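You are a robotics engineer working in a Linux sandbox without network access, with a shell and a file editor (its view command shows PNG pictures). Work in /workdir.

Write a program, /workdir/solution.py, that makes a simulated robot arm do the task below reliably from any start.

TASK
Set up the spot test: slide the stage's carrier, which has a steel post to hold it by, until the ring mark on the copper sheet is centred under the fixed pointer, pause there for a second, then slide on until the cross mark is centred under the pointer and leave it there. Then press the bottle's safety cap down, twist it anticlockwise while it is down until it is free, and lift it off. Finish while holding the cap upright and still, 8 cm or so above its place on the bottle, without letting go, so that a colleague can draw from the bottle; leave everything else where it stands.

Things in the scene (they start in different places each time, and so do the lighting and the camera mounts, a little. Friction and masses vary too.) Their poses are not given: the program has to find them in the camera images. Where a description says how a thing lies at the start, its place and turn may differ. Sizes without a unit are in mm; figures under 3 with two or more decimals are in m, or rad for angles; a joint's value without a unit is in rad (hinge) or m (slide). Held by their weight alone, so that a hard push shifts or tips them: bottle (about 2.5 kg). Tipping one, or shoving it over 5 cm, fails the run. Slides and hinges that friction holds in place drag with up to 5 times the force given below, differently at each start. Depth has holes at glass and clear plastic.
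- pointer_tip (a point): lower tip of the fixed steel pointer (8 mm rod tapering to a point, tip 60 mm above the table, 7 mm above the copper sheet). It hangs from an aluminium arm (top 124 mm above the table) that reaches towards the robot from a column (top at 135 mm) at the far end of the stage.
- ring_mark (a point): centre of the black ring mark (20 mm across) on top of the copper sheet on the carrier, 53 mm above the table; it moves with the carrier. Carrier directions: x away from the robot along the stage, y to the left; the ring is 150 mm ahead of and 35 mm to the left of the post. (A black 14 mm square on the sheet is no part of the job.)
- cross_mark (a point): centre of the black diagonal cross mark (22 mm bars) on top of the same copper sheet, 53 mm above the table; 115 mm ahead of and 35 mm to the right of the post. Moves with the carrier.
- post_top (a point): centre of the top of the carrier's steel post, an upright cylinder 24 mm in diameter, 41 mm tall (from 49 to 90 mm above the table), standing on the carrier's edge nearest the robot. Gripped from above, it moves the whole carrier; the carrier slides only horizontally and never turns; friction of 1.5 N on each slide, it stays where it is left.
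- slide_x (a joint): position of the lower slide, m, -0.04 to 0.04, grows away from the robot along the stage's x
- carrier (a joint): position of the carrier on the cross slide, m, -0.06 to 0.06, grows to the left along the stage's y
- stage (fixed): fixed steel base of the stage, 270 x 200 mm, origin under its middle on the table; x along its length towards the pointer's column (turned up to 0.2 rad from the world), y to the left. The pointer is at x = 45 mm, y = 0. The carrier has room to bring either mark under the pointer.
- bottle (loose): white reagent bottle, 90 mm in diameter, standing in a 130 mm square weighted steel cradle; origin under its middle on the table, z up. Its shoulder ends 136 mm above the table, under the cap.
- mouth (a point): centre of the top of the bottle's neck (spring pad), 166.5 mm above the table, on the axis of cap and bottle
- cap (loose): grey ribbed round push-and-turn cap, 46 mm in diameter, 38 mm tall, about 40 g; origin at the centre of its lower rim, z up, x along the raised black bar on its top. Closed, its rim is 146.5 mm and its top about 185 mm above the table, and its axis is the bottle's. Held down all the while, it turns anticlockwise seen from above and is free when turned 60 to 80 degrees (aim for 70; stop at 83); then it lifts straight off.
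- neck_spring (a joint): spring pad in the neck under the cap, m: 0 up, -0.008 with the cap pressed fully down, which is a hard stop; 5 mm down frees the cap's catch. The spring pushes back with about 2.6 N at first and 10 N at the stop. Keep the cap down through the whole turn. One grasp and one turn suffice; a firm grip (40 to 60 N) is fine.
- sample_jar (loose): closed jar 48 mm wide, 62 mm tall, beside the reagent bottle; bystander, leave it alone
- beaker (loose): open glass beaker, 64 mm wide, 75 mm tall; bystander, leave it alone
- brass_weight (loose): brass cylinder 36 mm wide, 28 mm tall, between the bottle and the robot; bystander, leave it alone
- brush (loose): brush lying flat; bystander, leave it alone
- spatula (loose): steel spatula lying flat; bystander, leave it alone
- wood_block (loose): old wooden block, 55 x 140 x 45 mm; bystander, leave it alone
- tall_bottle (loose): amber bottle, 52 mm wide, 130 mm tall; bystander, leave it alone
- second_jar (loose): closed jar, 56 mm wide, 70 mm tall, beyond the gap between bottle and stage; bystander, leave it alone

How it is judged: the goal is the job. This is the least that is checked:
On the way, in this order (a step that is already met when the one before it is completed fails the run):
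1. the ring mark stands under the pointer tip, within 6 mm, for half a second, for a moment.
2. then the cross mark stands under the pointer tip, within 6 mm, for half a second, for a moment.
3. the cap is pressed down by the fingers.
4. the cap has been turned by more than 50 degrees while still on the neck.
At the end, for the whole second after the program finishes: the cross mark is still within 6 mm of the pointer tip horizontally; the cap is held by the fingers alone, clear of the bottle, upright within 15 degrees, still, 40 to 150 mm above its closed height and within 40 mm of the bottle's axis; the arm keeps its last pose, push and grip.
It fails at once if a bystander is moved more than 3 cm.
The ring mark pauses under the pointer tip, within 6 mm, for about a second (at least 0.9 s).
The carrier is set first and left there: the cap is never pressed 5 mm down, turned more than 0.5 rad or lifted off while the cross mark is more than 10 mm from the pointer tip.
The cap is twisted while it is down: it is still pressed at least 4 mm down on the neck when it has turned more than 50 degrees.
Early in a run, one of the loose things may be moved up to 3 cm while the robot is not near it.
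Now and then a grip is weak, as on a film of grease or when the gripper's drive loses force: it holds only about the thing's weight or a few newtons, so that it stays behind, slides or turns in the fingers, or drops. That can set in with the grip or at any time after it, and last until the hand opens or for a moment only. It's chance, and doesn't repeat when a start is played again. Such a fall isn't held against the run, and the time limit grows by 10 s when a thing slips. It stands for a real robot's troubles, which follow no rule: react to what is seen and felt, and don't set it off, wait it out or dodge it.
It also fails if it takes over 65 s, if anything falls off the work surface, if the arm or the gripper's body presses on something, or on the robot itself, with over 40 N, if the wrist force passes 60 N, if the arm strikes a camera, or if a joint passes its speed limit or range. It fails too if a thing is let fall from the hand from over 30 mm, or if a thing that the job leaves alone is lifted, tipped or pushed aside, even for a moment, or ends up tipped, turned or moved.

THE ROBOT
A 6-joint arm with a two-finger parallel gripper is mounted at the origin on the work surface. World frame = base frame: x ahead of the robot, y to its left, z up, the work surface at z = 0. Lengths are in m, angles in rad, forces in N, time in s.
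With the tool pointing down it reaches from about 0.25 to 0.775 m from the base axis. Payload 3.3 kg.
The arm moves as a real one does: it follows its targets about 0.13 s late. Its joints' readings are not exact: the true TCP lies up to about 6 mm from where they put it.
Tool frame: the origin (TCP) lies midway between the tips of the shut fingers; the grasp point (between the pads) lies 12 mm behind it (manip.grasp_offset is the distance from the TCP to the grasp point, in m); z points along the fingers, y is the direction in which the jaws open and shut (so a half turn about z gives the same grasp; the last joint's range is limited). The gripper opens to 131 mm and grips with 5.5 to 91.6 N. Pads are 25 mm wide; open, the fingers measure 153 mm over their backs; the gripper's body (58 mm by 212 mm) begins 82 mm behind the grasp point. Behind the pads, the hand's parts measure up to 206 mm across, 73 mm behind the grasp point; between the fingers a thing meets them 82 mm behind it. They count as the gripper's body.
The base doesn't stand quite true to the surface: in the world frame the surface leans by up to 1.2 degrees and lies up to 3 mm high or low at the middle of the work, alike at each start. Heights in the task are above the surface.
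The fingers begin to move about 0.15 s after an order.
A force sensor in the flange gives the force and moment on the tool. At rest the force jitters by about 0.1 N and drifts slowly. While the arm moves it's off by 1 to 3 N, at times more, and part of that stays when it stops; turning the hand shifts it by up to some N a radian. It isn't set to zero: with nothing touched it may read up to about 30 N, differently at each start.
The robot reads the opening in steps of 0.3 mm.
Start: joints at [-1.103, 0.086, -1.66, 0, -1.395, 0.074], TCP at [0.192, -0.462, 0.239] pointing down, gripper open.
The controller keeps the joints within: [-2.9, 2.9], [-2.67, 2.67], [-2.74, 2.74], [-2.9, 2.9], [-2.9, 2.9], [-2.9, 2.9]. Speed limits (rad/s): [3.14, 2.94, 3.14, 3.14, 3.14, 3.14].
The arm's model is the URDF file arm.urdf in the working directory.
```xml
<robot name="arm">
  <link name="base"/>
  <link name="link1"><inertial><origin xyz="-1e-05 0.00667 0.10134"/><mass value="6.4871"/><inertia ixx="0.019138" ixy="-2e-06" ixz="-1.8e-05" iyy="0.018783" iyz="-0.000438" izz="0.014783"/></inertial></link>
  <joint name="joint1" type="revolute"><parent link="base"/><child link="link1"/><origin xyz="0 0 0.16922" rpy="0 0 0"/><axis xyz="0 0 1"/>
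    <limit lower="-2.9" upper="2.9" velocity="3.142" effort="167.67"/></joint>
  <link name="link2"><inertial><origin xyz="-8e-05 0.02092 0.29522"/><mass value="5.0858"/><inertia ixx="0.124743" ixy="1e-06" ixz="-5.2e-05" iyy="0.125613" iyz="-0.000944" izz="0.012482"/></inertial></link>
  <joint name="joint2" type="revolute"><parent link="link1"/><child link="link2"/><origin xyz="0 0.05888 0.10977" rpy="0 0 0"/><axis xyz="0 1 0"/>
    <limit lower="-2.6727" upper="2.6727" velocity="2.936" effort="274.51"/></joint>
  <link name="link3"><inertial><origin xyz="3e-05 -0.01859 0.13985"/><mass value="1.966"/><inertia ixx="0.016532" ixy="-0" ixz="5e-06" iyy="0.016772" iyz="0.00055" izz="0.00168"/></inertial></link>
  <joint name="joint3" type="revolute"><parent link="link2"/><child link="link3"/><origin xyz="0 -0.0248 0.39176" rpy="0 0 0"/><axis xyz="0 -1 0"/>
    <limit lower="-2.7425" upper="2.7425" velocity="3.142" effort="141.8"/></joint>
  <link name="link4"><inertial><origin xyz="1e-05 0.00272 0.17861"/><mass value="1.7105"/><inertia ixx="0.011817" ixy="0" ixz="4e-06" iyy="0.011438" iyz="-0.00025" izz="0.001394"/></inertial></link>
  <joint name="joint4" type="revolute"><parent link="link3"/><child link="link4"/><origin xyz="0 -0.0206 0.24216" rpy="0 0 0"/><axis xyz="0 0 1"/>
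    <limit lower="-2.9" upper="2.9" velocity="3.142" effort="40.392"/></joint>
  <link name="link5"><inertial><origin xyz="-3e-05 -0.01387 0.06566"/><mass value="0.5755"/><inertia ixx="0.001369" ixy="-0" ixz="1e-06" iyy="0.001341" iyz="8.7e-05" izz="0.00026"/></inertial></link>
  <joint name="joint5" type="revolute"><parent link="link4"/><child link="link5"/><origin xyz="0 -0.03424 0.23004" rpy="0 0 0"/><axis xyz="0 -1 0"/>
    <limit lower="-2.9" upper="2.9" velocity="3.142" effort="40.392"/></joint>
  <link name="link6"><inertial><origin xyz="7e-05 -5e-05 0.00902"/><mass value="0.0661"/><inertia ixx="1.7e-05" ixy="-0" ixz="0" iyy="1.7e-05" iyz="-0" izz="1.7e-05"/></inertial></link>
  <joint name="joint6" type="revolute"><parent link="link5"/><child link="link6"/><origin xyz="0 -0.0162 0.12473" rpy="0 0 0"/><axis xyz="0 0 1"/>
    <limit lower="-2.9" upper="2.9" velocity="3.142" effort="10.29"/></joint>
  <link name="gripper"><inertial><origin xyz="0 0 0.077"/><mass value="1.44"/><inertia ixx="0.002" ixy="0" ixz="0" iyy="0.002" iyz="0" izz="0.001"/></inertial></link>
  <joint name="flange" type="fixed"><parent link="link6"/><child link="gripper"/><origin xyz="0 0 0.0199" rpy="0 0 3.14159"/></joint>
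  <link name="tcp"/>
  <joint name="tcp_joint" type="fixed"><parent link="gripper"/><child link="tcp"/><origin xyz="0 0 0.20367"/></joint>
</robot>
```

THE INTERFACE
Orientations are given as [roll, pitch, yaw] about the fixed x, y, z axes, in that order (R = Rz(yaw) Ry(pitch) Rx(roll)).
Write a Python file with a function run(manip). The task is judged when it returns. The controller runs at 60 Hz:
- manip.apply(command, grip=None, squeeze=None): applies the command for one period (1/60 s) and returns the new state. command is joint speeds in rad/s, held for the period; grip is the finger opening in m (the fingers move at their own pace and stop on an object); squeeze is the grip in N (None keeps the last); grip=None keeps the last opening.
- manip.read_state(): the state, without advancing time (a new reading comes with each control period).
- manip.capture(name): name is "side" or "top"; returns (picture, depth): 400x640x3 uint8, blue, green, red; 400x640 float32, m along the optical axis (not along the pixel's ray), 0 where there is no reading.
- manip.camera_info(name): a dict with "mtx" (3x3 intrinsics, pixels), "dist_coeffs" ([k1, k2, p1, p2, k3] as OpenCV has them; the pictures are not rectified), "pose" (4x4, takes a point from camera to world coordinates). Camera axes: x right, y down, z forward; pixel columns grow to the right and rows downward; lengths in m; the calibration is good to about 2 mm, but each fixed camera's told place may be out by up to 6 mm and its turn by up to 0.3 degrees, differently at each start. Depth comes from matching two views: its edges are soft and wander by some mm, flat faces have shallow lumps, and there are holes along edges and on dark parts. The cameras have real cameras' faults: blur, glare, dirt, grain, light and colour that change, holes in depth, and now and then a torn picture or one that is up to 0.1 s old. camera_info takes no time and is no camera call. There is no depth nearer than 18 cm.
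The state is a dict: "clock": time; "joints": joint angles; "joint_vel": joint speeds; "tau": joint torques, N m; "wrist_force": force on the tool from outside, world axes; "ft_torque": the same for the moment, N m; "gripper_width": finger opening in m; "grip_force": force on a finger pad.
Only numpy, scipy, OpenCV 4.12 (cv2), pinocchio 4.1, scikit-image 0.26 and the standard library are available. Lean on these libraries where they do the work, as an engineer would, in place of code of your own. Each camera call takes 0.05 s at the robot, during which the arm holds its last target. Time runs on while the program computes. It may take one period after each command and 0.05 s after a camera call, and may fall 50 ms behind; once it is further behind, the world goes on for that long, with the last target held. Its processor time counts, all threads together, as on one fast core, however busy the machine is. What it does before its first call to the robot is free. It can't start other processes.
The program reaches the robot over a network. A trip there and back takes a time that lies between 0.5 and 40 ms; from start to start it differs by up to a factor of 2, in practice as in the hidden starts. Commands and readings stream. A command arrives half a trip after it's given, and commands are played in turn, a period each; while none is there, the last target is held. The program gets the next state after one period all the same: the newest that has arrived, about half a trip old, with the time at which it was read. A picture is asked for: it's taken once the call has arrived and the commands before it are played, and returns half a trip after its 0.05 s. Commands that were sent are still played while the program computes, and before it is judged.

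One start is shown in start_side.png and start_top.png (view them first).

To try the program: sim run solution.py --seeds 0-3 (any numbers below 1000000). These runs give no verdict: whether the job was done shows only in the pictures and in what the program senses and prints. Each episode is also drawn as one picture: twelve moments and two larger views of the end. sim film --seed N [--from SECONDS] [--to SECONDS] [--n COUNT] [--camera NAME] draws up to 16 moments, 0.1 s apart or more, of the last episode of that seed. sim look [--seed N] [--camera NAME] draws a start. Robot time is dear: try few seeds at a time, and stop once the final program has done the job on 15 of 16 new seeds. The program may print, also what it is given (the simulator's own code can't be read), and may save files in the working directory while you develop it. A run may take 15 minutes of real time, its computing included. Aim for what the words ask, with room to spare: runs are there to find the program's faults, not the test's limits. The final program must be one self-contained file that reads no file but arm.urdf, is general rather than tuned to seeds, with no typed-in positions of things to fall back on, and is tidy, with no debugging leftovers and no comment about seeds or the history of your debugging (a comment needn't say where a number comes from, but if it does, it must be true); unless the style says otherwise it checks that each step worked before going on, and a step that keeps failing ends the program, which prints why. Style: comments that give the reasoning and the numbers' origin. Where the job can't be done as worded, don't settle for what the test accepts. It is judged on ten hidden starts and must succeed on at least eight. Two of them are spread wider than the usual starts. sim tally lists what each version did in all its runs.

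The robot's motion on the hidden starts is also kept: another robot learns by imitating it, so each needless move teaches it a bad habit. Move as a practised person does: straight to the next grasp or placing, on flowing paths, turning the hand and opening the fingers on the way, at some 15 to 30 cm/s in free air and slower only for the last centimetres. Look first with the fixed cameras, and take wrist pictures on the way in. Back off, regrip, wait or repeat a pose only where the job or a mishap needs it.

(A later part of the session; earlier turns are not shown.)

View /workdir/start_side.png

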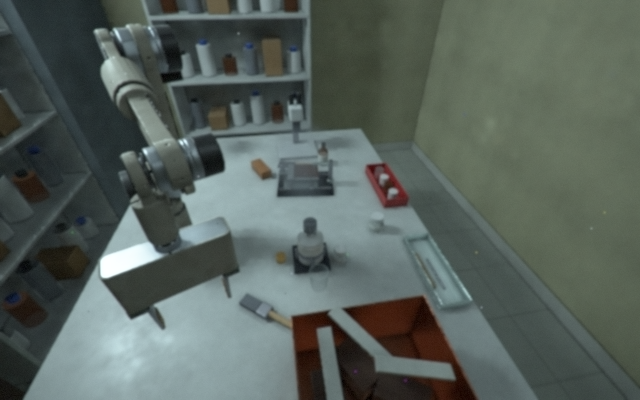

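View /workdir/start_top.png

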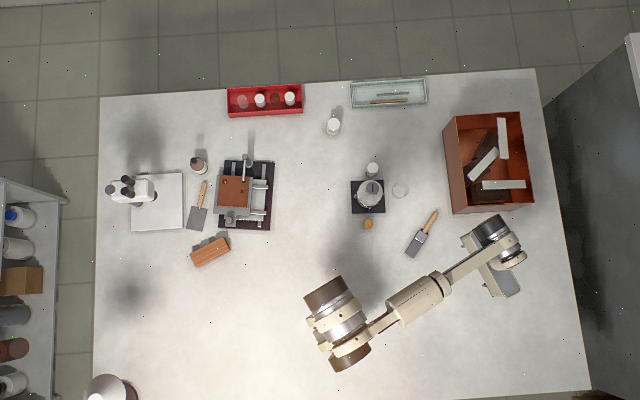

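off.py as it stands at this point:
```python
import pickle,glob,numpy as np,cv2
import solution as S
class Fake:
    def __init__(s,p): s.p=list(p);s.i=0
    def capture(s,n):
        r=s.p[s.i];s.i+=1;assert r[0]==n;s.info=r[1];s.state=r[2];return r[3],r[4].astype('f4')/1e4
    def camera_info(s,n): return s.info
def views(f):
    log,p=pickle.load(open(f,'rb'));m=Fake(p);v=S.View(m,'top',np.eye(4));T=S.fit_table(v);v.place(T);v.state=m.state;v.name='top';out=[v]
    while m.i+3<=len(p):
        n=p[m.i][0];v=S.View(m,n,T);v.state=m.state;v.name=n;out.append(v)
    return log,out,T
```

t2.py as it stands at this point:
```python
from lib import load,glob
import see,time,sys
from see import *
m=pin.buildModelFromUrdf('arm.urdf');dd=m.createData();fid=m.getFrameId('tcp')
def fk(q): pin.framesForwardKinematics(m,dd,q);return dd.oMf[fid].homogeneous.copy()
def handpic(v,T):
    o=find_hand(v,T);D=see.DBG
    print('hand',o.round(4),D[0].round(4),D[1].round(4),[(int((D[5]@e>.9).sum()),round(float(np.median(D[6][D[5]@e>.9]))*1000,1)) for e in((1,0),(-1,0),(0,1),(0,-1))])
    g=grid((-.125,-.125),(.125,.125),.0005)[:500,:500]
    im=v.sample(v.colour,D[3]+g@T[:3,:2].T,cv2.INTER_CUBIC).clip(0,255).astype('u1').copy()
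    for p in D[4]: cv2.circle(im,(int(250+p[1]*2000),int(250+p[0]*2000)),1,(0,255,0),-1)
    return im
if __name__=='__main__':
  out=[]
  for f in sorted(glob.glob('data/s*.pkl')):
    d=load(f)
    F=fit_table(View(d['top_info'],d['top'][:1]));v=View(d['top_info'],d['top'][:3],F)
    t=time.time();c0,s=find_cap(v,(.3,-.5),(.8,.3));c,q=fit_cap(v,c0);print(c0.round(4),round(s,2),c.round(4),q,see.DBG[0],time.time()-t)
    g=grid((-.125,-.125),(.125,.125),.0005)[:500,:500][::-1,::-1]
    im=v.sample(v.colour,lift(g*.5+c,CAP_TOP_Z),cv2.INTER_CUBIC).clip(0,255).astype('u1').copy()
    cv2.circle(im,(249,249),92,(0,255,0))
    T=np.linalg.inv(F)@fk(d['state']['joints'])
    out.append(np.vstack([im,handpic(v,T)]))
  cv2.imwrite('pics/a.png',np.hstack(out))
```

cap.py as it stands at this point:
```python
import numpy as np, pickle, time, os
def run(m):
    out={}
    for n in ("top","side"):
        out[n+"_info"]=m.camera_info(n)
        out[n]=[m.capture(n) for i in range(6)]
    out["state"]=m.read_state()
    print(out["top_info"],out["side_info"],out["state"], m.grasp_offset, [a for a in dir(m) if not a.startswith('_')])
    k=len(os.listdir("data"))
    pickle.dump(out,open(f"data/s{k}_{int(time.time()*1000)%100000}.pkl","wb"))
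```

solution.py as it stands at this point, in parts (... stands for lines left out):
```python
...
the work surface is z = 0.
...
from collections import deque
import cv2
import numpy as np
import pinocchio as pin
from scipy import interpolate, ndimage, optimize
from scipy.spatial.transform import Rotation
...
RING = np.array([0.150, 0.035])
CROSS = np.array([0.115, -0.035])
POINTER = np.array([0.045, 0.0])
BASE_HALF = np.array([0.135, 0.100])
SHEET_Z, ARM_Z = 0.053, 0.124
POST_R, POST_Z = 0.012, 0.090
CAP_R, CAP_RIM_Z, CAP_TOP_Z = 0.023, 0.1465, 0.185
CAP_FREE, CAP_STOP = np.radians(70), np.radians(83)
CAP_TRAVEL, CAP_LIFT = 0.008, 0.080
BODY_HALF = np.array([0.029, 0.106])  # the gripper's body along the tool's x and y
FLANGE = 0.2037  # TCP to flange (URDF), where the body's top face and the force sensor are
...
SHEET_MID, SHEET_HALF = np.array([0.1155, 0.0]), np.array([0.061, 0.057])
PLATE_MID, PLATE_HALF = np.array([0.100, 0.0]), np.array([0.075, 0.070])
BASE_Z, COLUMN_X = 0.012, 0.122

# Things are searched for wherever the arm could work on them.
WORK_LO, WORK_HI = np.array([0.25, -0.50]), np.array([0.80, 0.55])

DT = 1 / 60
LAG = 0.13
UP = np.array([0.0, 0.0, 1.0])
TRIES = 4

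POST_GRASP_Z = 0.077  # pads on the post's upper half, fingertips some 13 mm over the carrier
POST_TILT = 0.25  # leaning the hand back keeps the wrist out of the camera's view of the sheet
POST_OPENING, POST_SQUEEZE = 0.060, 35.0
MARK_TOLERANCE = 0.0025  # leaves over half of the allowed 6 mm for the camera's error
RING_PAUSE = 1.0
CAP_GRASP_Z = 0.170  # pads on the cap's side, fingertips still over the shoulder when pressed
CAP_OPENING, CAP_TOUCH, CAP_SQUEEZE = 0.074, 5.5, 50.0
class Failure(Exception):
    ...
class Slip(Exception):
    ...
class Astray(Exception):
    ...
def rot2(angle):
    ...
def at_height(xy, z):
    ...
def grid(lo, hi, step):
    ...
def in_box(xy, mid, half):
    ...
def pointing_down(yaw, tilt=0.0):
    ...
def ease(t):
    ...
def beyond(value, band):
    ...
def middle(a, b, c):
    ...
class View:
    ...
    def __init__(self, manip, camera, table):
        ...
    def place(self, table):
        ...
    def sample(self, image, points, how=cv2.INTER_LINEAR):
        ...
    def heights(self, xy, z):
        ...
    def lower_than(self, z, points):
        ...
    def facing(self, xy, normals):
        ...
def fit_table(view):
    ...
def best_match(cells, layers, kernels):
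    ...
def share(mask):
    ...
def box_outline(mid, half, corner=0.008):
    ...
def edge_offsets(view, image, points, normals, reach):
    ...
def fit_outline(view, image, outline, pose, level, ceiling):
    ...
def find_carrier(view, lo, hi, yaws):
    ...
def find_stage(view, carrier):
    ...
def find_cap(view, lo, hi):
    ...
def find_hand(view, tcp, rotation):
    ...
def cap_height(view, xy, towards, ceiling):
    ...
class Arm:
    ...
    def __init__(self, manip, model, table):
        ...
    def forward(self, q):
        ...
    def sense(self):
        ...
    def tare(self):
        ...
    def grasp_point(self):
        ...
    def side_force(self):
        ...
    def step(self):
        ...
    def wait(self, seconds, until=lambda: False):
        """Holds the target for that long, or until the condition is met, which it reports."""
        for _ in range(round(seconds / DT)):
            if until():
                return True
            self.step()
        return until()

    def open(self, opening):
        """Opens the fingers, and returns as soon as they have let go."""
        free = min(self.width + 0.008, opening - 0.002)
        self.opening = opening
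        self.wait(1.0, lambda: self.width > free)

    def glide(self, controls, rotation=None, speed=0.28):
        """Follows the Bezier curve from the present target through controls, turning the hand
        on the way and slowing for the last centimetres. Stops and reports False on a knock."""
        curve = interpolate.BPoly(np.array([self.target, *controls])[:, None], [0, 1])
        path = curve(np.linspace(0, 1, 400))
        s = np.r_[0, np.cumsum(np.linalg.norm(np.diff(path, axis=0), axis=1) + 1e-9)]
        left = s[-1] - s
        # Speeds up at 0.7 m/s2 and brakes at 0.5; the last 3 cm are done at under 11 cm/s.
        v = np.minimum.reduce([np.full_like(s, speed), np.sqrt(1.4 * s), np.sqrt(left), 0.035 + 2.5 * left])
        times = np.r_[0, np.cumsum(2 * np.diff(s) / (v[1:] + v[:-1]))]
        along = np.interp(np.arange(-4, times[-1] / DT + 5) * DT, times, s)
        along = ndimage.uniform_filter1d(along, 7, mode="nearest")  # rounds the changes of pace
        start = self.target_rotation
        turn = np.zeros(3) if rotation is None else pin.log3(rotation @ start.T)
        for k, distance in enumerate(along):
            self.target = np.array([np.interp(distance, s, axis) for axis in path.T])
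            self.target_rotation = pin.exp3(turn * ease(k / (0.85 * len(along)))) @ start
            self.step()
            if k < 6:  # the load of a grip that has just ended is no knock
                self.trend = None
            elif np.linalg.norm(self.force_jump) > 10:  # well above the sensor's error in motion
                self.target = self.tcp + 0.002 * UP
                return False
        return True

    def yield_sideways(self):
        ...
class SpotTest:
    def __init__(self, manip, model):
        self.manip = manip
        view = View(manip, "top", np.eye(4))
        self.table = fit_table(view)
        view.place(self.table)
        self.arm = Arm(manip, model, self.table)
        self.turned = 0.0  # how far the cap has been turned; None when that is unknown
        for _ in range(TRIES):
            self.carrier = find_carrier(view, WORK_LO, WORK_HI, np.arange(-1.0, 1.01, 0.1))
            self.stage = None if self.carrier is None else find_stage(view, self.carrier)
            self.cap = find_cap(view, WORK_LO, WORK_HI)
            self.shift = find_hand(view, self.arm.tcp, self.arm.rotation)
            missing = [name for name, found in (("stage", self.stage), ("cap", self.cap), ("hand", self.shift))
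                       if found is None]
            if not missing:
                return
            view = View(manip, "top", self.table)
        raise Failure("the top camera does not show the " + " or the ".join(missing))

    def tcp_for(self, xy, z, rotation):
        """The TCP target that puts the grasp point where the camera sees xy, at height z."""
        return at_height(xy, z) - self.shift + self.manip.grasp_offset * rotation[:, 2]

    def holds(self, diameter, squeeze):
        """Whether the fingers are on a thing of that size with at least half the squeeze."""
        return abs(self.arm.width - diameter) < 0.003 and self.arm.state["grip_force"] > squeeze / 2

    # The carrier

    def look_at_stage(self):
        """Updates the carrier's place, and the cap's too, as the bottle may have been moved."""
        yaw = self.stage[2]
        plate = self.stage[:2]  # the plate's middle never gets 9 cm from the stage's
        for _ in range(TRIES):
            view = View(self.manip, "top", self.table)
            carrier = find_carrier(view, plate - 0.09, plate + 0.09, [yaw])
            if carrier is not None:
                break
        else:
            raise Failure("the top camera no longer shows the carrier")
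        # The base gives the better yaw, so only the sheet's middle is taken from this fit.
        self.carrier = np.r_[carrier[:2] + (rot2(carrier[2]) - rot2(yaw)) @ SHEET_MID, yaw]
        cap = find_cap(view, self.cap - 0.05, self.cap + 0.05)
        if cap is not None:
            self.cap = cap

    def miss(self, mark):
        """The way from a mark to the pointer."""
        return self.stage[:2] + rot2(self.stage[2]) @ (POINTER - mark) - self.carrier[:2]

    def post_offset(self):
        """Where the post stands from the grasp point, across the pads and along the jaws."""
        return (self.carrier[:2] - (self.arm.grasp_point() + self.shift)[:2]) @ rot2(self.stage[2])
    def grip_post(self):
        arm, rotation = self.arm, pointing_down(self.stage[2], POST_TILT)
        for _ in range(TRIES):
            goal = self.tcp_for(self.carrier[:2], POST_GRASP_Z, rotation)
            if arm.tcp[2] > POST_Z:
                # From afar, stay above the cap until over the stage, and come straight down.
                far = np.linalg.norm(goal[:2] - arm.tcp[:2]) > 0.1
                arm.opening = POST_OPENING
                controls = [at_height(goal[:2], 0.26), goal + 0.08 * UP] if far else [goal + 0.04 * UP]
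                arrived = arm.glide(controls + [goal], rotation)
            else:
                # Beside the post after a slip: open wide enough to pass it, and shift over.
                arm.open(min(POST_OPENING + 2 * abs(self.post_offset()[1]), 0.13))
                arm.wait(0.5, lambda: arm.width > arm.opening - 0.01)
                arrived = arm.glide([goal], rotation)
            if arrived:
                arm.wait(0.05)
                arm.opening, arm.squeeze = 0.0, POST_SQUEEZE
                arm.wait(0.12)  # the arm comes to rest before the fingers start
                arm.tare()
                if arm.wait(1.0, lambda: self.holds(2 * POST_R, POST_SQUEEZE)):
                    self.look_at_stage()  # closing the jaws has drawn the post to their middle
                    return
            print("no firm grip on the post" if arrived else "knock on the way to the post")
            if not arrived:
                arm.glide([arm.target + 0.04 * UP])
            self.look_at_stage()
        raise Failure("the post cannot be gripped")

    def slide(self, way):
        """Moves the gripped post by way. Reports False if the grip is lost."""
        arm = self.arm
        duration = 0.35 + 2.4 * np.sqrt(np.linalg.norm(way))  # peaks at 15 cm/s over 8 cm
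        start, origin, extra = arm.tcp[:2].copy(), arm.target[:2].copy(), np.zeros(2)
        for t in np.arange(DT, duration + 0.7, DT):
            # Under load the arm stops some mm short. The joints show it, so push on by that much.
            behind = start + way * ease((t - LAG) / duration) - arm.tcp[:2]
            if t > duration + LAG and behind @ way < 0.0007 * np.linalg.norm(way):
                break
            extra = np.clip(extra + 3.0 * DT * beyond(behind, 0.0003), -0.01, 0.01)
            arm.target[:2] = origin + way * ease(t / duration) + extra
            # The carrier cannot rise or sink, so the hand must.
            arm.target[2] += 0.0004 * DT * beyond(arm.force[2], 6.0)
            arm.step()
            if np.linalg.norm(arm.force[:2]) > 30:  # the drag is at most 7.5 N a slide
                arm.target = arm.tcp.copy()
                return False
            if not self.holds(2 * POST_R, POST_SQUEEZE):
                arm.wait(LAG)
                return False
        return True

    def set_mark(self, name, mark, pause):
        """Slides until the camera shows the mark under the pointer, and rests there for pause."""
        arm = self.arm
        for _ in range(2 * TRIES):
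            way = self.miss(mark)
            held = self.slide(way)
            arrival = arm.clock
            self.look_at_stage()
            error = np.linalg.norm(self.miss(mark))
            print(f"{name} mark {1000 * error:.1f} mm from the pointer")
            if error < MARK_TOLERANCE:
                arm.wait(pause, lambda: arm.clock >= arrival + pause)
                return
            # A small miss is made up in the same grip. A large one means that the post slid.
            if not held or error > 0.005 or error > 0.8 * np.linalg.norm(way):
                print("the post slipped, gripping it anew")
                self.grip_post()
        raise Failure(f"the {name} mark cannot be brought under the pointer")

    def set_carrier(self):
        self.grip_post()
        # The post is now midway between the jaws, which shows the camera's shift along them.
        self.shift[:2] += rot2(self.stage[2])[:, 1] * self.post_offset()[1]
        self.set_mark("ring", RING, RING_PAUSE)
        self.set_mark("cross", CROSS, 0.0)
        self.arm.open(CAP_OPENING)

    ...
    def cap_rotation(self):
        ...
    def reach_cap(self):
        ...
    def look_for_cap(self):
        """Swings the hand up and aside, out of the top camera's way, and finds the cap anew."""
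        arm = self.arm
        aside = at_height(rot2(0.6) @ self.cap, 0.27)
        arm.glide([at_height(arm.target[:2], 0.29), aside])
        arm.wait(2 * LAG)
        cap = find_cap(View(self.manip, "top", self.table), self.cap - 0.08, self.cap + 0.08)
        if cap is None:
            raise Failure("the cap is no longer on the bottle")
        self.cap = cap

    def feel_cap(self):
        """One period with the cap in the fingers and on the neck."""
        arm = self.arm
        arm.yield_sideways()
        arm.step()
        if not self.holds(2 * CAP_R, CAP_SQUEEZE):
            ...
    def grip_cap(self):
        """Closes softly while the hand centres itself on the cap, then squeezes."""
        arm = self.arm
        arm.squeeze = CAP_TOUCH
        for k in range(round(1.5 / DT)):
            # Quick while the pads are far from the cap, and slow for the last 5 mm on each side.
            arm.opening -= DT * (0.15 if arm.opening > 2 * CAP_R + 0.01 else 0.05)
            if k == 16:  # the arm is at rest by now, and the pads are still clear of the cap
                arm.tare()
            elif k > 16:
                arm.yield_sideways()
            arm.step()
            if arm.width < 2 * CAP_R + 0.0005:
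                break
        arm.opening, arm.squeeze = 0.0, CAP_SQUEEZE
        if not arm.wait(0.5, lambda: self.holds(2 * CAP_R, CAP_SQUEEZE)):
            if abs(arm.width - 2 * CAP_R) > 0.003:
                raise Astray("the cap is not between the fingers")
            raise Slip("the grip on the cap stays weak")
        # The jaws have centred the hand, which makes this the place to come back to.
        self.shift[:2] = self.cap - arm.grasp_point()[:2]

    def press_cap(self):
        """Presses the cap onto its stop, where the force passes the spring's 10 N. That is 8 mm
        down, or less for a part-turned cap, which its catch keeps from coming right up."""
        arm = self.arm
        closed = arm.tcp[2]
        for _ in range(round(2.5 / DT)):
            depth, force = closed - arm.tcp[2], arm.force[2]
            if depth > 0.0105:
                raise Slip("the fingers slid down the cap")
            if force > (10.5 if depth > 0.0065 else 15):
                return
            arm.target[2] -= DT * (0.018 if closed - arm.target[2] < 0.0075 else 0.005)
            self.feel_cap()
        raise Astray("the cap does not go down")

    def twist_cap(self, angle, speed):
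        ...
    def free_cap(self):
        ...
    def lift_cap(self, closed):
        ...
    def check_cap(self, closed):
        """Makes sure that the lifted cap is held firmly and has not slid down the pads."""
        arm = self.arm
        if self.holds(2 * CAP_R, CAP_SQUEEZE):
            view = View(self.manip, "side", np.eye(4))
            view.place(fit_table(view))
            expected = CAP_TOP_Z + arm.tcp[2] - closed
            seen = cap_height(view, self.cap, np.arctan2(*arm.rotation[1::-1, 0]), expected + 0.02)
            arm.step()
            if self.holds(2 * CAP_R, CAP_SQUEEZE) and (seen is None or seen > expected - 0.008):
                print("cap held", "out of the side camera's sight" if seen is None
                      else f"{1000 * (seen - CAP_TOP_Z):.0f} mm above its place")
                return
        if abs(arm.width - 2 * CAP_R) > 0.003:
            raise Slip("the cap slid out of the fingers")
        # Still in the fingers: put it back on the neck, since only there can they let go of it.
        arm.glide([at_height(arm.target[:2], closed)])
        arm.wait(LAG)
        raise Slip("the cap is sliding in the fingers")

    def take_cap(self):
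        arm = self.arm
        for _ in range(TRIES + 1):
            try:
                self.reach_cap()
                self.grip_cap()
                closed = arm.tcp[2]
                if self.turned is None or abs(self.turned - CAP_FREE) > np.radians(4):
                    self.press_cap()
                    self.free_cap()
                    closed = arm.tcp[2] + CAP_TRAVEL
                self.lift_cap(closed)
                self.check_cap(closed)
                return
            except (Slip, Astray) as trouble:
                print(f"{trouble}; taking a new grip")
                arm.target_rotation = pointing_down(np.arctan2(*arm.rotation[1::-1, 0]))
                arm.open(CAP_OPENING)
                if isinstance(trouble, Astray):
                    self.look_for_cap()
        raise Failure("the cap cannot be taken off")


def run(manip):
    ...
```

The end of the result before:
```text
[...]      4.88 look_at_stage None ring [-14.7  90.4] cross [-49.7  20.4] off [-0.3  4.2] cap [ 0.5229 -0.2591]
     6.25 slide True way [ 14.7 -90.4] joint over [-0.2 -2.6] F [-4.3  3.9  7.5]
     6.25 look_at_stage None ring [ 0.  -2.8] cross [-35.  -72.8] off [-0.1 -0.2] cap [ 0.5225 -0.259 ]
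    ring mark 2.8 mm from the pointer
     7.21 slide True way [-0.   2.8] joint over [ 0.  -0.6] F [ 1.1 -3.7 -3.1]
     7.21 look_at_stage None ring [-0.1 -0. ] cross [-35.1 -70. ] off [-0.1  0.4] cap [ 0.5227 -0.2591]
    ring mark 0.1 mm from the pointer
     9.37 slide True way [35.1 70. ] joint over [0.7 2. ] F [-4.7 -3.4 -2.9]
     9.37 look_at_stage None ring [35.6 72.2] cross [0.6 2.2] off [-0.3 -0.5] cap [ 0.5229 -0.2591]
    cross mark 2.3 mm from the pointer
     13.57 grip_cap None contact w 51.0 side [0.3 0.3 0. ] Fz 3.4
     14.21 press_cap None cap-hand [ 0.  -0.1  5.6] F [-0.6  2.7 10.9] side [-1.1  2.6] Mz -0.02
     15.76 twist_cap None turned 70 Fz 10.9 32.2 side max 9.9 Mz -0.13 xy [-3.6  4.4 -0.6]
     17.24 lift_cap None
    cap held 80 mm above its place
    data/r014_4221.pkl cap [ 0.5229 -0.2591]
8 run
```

```bash
cd /workdir; cat > t6.py <<'E'
from off import *
from t2 import fk
np.set_printoptions(suppress=True,precision=1,linewidth=200)
for f in sorted(glob.glob('data/r00[0-27-9]*')+glob.glob('data/r01*')):
    log,vs,T=views(f);Ti=np.linalg.inv(T);row=[]
    cap=S.find_cap(vs[0],S.WORK_LO,S.WORK_HI);car=S.find_carrier(vs[0],S.WORK_LO,S.WORK_HI,np.arange(-1,1.01,.1));st=S.find_stage(vs[0],car)
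    for i,v in enumerate(vs):
        if v.name!='top':continue
        H=Ti@fk(v.state['joints']);s=S.find_hand(v,H[:3,3],H[:3,:3]);row.append(s*1e3)
        if i==1:
            c=S.find_carrier(v,st[:2]-.09,st[:2]+.09,[st[2]]);g=(c[:2]-(H[:3,3]-.0115*H[:3,2])[:2])
            gj=g@S.rot2(st[2])[:,1]*1e3;hj=s[:2]@S.rot2(st[2])[:,1]*1e3
    tw=[l for l in log if l['tag']=='twist_cap'];a,b=tw[0]['T'][:2,3],tw[-1]['T'][:2,3];R=S.rot2(1.22)
    c=np.linalg.solve(np.eye(2)-R,b-R@a)
    print(f[5:9],'yaw %.2f'%st[2],*row[:4],'jaw: felt %.1f seen %.1f'%(gj,hj),'| used',(cap-a)*1e3,'axis',(cap-c)*1e3)
E
python3 t6.py
```

```text
r000 yaw -0.00 [ 0.1 -5.5  8. ] [ 1.7 -5.   4.3] [ 2.  -5.6  5.2] [ 2.1 -6.2  4.9] jaw: felt -4.6 seen -5.0 | used [-0.5 -4.8] axis [ 0.8 -6.3]
r001 yaw -0.54 [ 7.1 -0.2  8.6] [ 4.9 -2.9  6.9] [ 8.3 -1.7  8.1] [ 7.  -3.4  8. ] jaw: felt 6.3 seen 0.0 | used [8.4 1.9] axis [8.5 1.3]
r002 yaw -0.38 [ 3.  -0.1  3.4] [7.9 2.8 4.3] [ 4.9 -1.   2.1] [7.9 3.5 4.5] jaw: felt 5.0 seen 5.5 | used [3.9 2.6] axis [5.1 1.7]
r007 yaw 0.16 [-6.9 -6.9  9.6] [-0.5 -3.8  7.3] [-2.  -4.   7.3] [-1.8 -4.3  5.5] jaw: felt -4.9 seen -3.6 | used [-7.5 -5.2] axis [-2.4 -4.7]
r008 yaw 0.04 [1.1 0.9 6.8] [ 2.2 -4.3  6.2] [ 3.4 -3.1  5.2] [ 2.4 -4.8  5.6] jaw: felt -4.2 seen -4.4 | used [ 0.8 -3.6] axis [ 0.2 -3.7]
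r009 yaw -0.12 [5.  3.  6.2] [ 9.6 -1.8  4.5] [ 8.8 -1.   5.8] [10.3  4.   5.2] jaw: felt 2.6 seen -0.6 | used [4.2 1.5] axis [ 7.4 -0.1]
r010 yaw -0.36 [-0.2 -3.3 -0. ] [3.2 1.5 1.6] [ 1.7 -4.  -1.6] [ 1.9 -4.3 -0.5] jaw: felt 0.0 seen 2.5 | used [ 0.4 -1.2] axis [ 2.5 -2.7]
r011 yaw 0.12 [-0.4  0.4 -1.5] [ 2.2 -2.   0.7] [ 2.  -0.9  1.7] [ 3.2 -2.2  2.8] jaw: felt 1.2 seen -2.2 | used [-1.1  1.5] axis [0.6 0.6]
r012 yaw 0.42 [0.5 7.8 0.6] [1.2 6.  2.1] [2.5 7.5 3.2] [5.2 0.7 3.5] jaw: felt 2.1 seen 5.0 | used [1.7 4. ] axis [2.4 2.9]
r013 yaw -0.59 [-5.6  1.1  3.2] [-2.8  1.6  0.3] [-2.5  1.1  0.3] [-4.7 -2.2  1.3] jaw: felt -3.2 seen -0.3 | used [-5.5 -0.5] axis [-3.8 -1.5]
r014 yaw -0.07 [-2.  -0.4 10.9] [ 6.4  2.4 10. ] [6.9 3.2 9.9] [ 7.   2.9 10. ] jaw: felt 3.3 seen 2.9 | used [-2.2  4.1] axis [2.8 4.5]
```

```bash
cd /workdir; python3 - <<'E'
s=open('solution.py').read()
def rep(a,b):
    global s
    assert s.count(a)==1,a
    s=s.replace(a,b)
rep('''        for t in np.arange(DT, duration + 0.7, DT):
            # Under load the arm stops some mm short. The joints show it, so push on by that much.
            behind = start + way * ease((t - LAG) / duration) - arm.tcp[:2]
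''','''        for t in np.arange(DT, duration + 0.7, DT):
            # Under load the arm stops some mm short. The joints show it, so push on by that
            # much, leaving out whatever a lag within 0.04 s of the usual one would explain.
            done = (arm.tcp[:2] - start) @ way / (way @ way + 1e-12)
            due = np.clip(done, *ease((t - LAG + np.array([-0.04, 0.04])) / duration))
            behind = start + way * due - arm.tcp[:2]
''')
rep("LAG = 0.13","LAG = 0.14  # the arm's 0.13 s and a little for the network")
rep("if t > duration + LAG and behind @ way < 0.0007 * np.linalg.norm(way):","if t > duration + LAG and behind @ way <= 0.0008 * np.linalg.norm(way):")
rep("extra + 3.0 * DT * beyond(behind, 0.0003)","extra + 4.0 * DT * beyond(behind, 0.0002)")
rep('''        """Updates the carrier's place, and the cap's too, as the bottle may have been moved."""''',
'''        """With the hand at rest by the post: updates the carrier's place, the cap's (the bottle
        may have been moved) and the shift, which is not quite the same all over the table."""''')
rep('''            self.cap = cap

    def miss''','''            self.cap = cap
        seen = find_hand(view, self.arm.tcp, self.arm.rotation)
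        if seen is not None:
            self.sightings.append(seen)
            # Along the jaws only one short end of the body is in view, which is not to be trusted.
            change, jaws = np.median(self.sightings, 0) - self.shift, self.arm.rotation[:, 1]
            self.shift = self.shift + change - jaws * (change @ jaws)

    def miss''')
rep('''        self.turned = 0.0  # how''','''        self.sightings = []  # the shifts seen while the hand was by the post
        self.turned = 0.0  # how''')
rep('''                if arm.wait(1.0, lambda: self.holds(2 * POST_R, POST_SQUEEZE)):
                    self.look_at_stage()  # closing the jaws has drawn the post to their middle
''','''                if arm.wait(0.2 + arm.width / FINGER_SPEED, lambda: self.holds(2 * POST_R, POST_SQUEEZE)):
                    # The jaws have drawn the post to their middle, which shows the shift along them.
                    self.look_at_stage()
                    self.shift[:2] += rot2(self.stage[2])[:, 1] * self.post_offset()[1]
''')
rep('''        self.grip_post()
        # The post is now midway between the jaws, which shows the camera's shift along them.
        self.shift[:2] += rot2(self.stage[2])[:, 1] * self.post_offset()[1]
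        self.set_mark("ring", RING, RING_PAUSE)
        self.set_mark("cross", CROSS, 0.0)
        self.arm.open(CAP_OPENING)
''','''        first_shift = self.shift.copy()
        self.grip_post()
        self.set_mark("ring", RING, RING_PAUSE)
        self.set_mark("cross", CROSS, 0.0)
        self.arm.open(CAP_OPENING, clear=2 * POST_R + 0.008)
        # The bottle stands between the start and the stage, whose shift is the better known.
        self.shift = (first_shift + 2 * self.shift) / 3
''')
rep('''    def open(self, opening):
        """Opens the fingers, and returns as soon as they have let go."""
        free = min(self.width + 0.008, opening - 0.002)
        self.opening = opening
        self.wait(1.0, lambda: self.width > free)
''','''    def open(self, opening, clear):
        """Opens the fingers, and returns as soon as they are wider than clear."""
        self.opening = opening
        if not self.wait(2.0, lambda: self.width > clear):
            raise Failure("the fingers do not open")
''')
rep('''                arm.open(min(POST_OPENING + 2 * abs(self.post_offset()[1]), 0.13))
                arm.wait(0.5, lambda: arm.width > arm.opening - 0.01)
''','''                opening = min(POST_OPENING + 2 * abs(self.post_offset()[1]), 0.13)
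                arm.open(opening, clear=opening - 0.02)
''')
rep("                arm.open(CAP_OPENING)\n","                arm.open(CAP_OPENING, clear=2 * CAP_R + 0.012)\n")
rep("UP = np.array","FINGER_SPEED = 0.2  # of the opening, as measured on the gripper\nUP = np.array")
rep('''    def glide(self, controls, rotation=None, speed=0.28):
        """Follows the Bezier curve from the present target through controls, turning the hand
        on the way and slowing for the last centimetres. Stops and reports False on a knock."""''',
'''    def glide(self, controls, rotation=None, unless=lambda: False):
        """Follows the Bezier curve from the present target through controls, turning the hand
        on the way. Stops short and reports False on a knock, or when unless() holds."""''')
rep('''        # Speeds up at 0.7 m/s2 and brakes at 0.5; the last 3 cm are done at under 11 cm/s.
        v = np.minimum.reduce([np.full_like(s, speed), np''','''        # 28 cm/s, reached at 0.7 m/s2 and left at 0.5 m/s2; under 11 cm/s for the last 3 cm.
        v = np.minimum.reduce([np.full_like(s, 0.28), np''')
rep('''            elif np.linalg.norm(self.force_jump) > 10:  # well above the sensor's error in motion
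''','''            elif np.linalg.norm(self.force_jump) > 10 or unless():  # the sensor errs by up to 3 N
''')
rep('''        if abs(arm.width - 2 * CAP_R) > 0.003:
            raise Slip("the cap slid out of the fingers")
        # Still in the fingers: put it back on the neck, since only there can they let go of it.
        arm.glide([at_height(arm.target[:2], closed)])
        arm.wait(LAG)
        raise Slip("the cap is sliding in the fingers")
''','''        # If it is still in the fingers, it goes back on the neck, where they can let go of it.
        if self.spans(2 * CAP_R):
            arm.glide([at_height(arm.target[:2], closed)], unless=lambda: not self.spans(2 * CAP_R))
            arm.wait(LAG)
        raise Slip("the cap slid in the fingers")
''')
rep('''    def holds(self, diameter, squeeze):
        """Whether the fingers are on a thing of that size with at least half the squeeze."""
        return abs(self.arm.width - diameter) < 0.003 and self.arm.state["grip_force"] > squeeze / 2
''','''    def spans(self, diameter):
        return abs(self.arm.width - diameter) < 0.0025

    def holds(self, diameter, squeeze):
        """Whether the fingers are on a thing of that size with at least half the squeeze."""
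        return self.spans(diameter) and self.arm.state["grip_force"] > squeeze / 2
''')
rep("            if abs(arm.width - 2 * CAP_R) > 0.003:\n                raise Astray","            if not self.spans(2 * CAP_R):\n                raise Astray")
rep('''            if force > (10.5 if depth > 0.0065 else 15):
                return
''','''            if force > (10.5 if depth > 0.0065 else 15):
                arm.target[2] += 0.005 * LAG  # takes back what the arm has yet to follow
                return
''')
open('solution.py','w').write(s)
E
cat solution.py harness.py > dev.py; sim run dev.py --seeds 6,7,13,14 | grep -v drawn
cat > cap.py <<'E'
import numpy as np, pickle, time, os
def run(m):
    P=[]
    for i in range(3):
        r=m.capture('top');P.append(('top',m.camera_info('top'),m.read_state(),r[0],(r[1]*1e4).clip(0,65535).astype('u2')))
    fn='data/c%d.pkl'%(time.time()*1e4%1e8);print(fn);pickle.dump(([],P),open(fn,'wb'))
E
sim run cap.py --seeds 100-131 | grep -E "^seed|data/" | paste - - | awk '{print $2,$NF}' > cmap.txt; wc -l cmap.txt
```

```text
seed 6: ran (17.58 s, 0.29 s of it while the program computed)
  peaks (forces smoothed over 0.04 s; joint_speed as a share of its limit): {'wrist_N': 32.17, 'joint_speed': 0.5}
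  printed:
    t0 0.41 stage [0.524 0.117 0.164] car [0.465 0.135 0.161] cap [ 0.6474 -0.2548] shift [-6.9 -6.9  9.6]
     4.41 look_at_stage None ring [48.6 64.3] cross [13.6 -5.7] off [-7.6  1. ] cap [ 0.6472 -0.2552]
     5.81 slide True way [-48.6 -64.3] joint over [-0.1  0.9] F [2.5 3.7 1.5]
     5.81 look_at_stage None ring [-0.1  0.2] cross [-35.1 -69.8] off [-6.6 -0.6] cap [ 0.6469 -0.2552]
    ring mark 0.2 mm from the pointer
     8.19 slide True way [35.1 69.8] joint over [-0.5 -0.5] F [-3.6 -4.2  5.5]
     8.19 look_at_stage None ring [32.8 69.5] cross [-2.2 -0.5] off [-6.1  0.4] cap [ 0.647 -0.255]
    cross mark 2.2 mm from the pointer
     12.06 grip_cap None  side [ 0.1 -0.2  0. ] Fz 1.3
     13.03 press_cap None cap-hand [-0.  -0.   7.1] F [-1.8  0.8 10.8] side [-2.1  0.8] Mz -0.01
     14.59 twist_cap None turned 70 Fz 12.9 30.3 side max 15.1 Mz -0.13 xy [-1.6  1.8 -0.1]
     16.09 lift_cap None
    cap held 79 mm above its place
    data/r016_7640.pkl cap [ 0.647 -0.255]
seed 7: ran (17.21 s, 0.27 s of it while the program computed)
  peaks (forces smoothed over 0.04 s; joint_speed as a share of its limit): {'wrist_N': 19.24, 'joint_speed': 0.5}
  printed:
    t0 0.39 stage [ 0.64   0.124 -0.363] car [ 0.559  0.203 -0.36 ] cap [ 0.504  -0.1009] shift [-0.2 -3.3 -0.1]
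     4.71 look_at_stage None ring [ 1.4 84.4] cross [-33.6  14.4] off [-1.5  3.5] cap [ 0.504  -0.1009]
     6.22 slide True way [ -1.4 -84.4] joint over [0.2 0.8] F [5.5 1.9 4. ]
     6.22 look_at_stage None ring [0.3 0.3] cross [-34.7 -69.7] off [-1.5 -0.5] cap [ 0.5041 -0.1009]
    ring mark 0.4 mm from the pointer
     8.62 slide True way [34.7 69.7] joint over [-0.4 -0.6] F [-5.7 -1.9  5.4]
     8.62 look_at_stage None ring [34.7 69.6] cross [-0.3 -0.4] off [-1.5  0.1] cap [ 0.5041 -0.1009]
    cross mark 0.5 mm from the pointer
     12.04 grip_cap None contact w 47.3 side [-1.2  4.4  0. ] Fz 3.4
     12.62 press_cap None cap-hand [ 0.  -0.1  6. ] F [-1.8  2.6 10.6] side [-2.1  2. ] Mz 0.01
     14.19 twist_cap None turned 70 Fz 9.3 17.9 side max 9.0 Mz -0.04 xy [ 0.   1.7 -0.9]
     15.71 lift_cap None
    cap held 77 mm above its place
    data/r015_7545.pkl cap [ 0.5041 -0.1009]
seed 13: ran (18.43 s, 0.28 s of it while the program computed)
  peaks (forces smoothed over 0.04 s; joint_speed as a share of its limit): {'wrist_N': 30.35, 'joint_speed': 0.49}
  printed:
    t0 0.39 stage [ 0.555  0.243 -0.075] car [ 0.44   0.303 -0.07 ] cap [ 0.5229 -0.2587] shift [-2.  -0.4 10.8]
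     4.86 look_at_stage None ring [-14.6  90.4] cross [-49.6  20.4] off [-8.4  4.2] cap [ 0.523 -0.259]
     6.38 slide True way [ 14.6 -90.4] joint over [-0.3  0.7] F [-4.2  3.9  8.1]
     6.38 look_at_stage None ring [0.1 0.5] cross [-34.9 -69.5] off [-8.2 -0.2] cap [ 0.523 -0.259]
    ring mark 0.5 mm from the pointer
     8.79 slide True way [34.9 69.5] joint over [-0.5 -0.6] F [-5.  -3.7  5.2]
     8.79 look_at_stage None ring [34.5 69.1] cross [-0.5 -0.9] off [-8.5 -0.3] cap [ 0.5227 -0.2587]
    cross mark 1.0 mm from the pointer
     13.00 grip_cap None  side [ 0.   0.4 -0. ] Fz 0.7
     13.87 press_cap None cap-hand [-0.   0.   7.2] F [-1.4  2.  12. ] side [-1.9  1.9] Mz -0.02
     15.43 twist_cap None turned 70 Fz 13.5 29.5 side max 11.0 Mz -0.06 xy [-0.8  1.3 -0. ]
     16.93 lift_cap None
    cap held 80 mm above its place
    data/r017_7641.pkl cap [ 0.5227 -0.2587]
seed 14: ran (17.05 s, 0.23 s of it while the program computed)
  peaks (forces smoothed over 0.04 s; joint_speed as a share of its limit): {'wrist_N': 26.56, 'joint_speed': 0.5}
  printed:
    t0 0.40 stage [ 0.56   0.155 -0.265] car [ 0.457  0.174 -0.264] cap [ 0.6383 -0.1951] shift [-2.2  4.4  4.3]
     4.45 look_at_stage None ring [ 0.4 29.4] cross [-34.6 -40.6] off [-0.9  1.5] cap [ 0.6388 -0.1953]
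     5.53 slide True way [ -0.4 -29.4] joint over [0.4 0.7] F [ 8.3  2.7 -0.1]
     5.53 look_at_stage None ring [0.4 0.7] cross [-34.6 -69.3] off [-0.7 -0. ] cap [ 0.639  -0.1955]
    ring mark 0.8 mm from the pointer
     7.93 slide True way [34.6 69.3] joint over [-0.4 -0.6] F [-8.  -3.1  5.8]
     7.93 look_at_stage None ring [34.4 69.4] cross [-0.6 -0.6] off [-0.9  0. ] cap [ 0.6389 -0.1954]
    cross mark 0.8 mm from the pointer
     11.74 grip_cap None contact w 47.3 side [-0.3  3.8  0. ] Fz 3.3
     12.46 press_cap None cap-hand [-0.  -0.1  6. ] F [-1.8  1.  10.6] side [-2.   1.2] Mz 0.00
     14.03 twist_cap None turned 70 Fz 9.9 26.7 side max 8.9 Mz -0.09 xy [-0.1  1.8 -0.7]
     15.54 lift_cap None
    cap held 79 mm above its place
    data/r018_7777.pkl cap [ 0.6389 -0.1954]
4 run
32 cmap.txt
```

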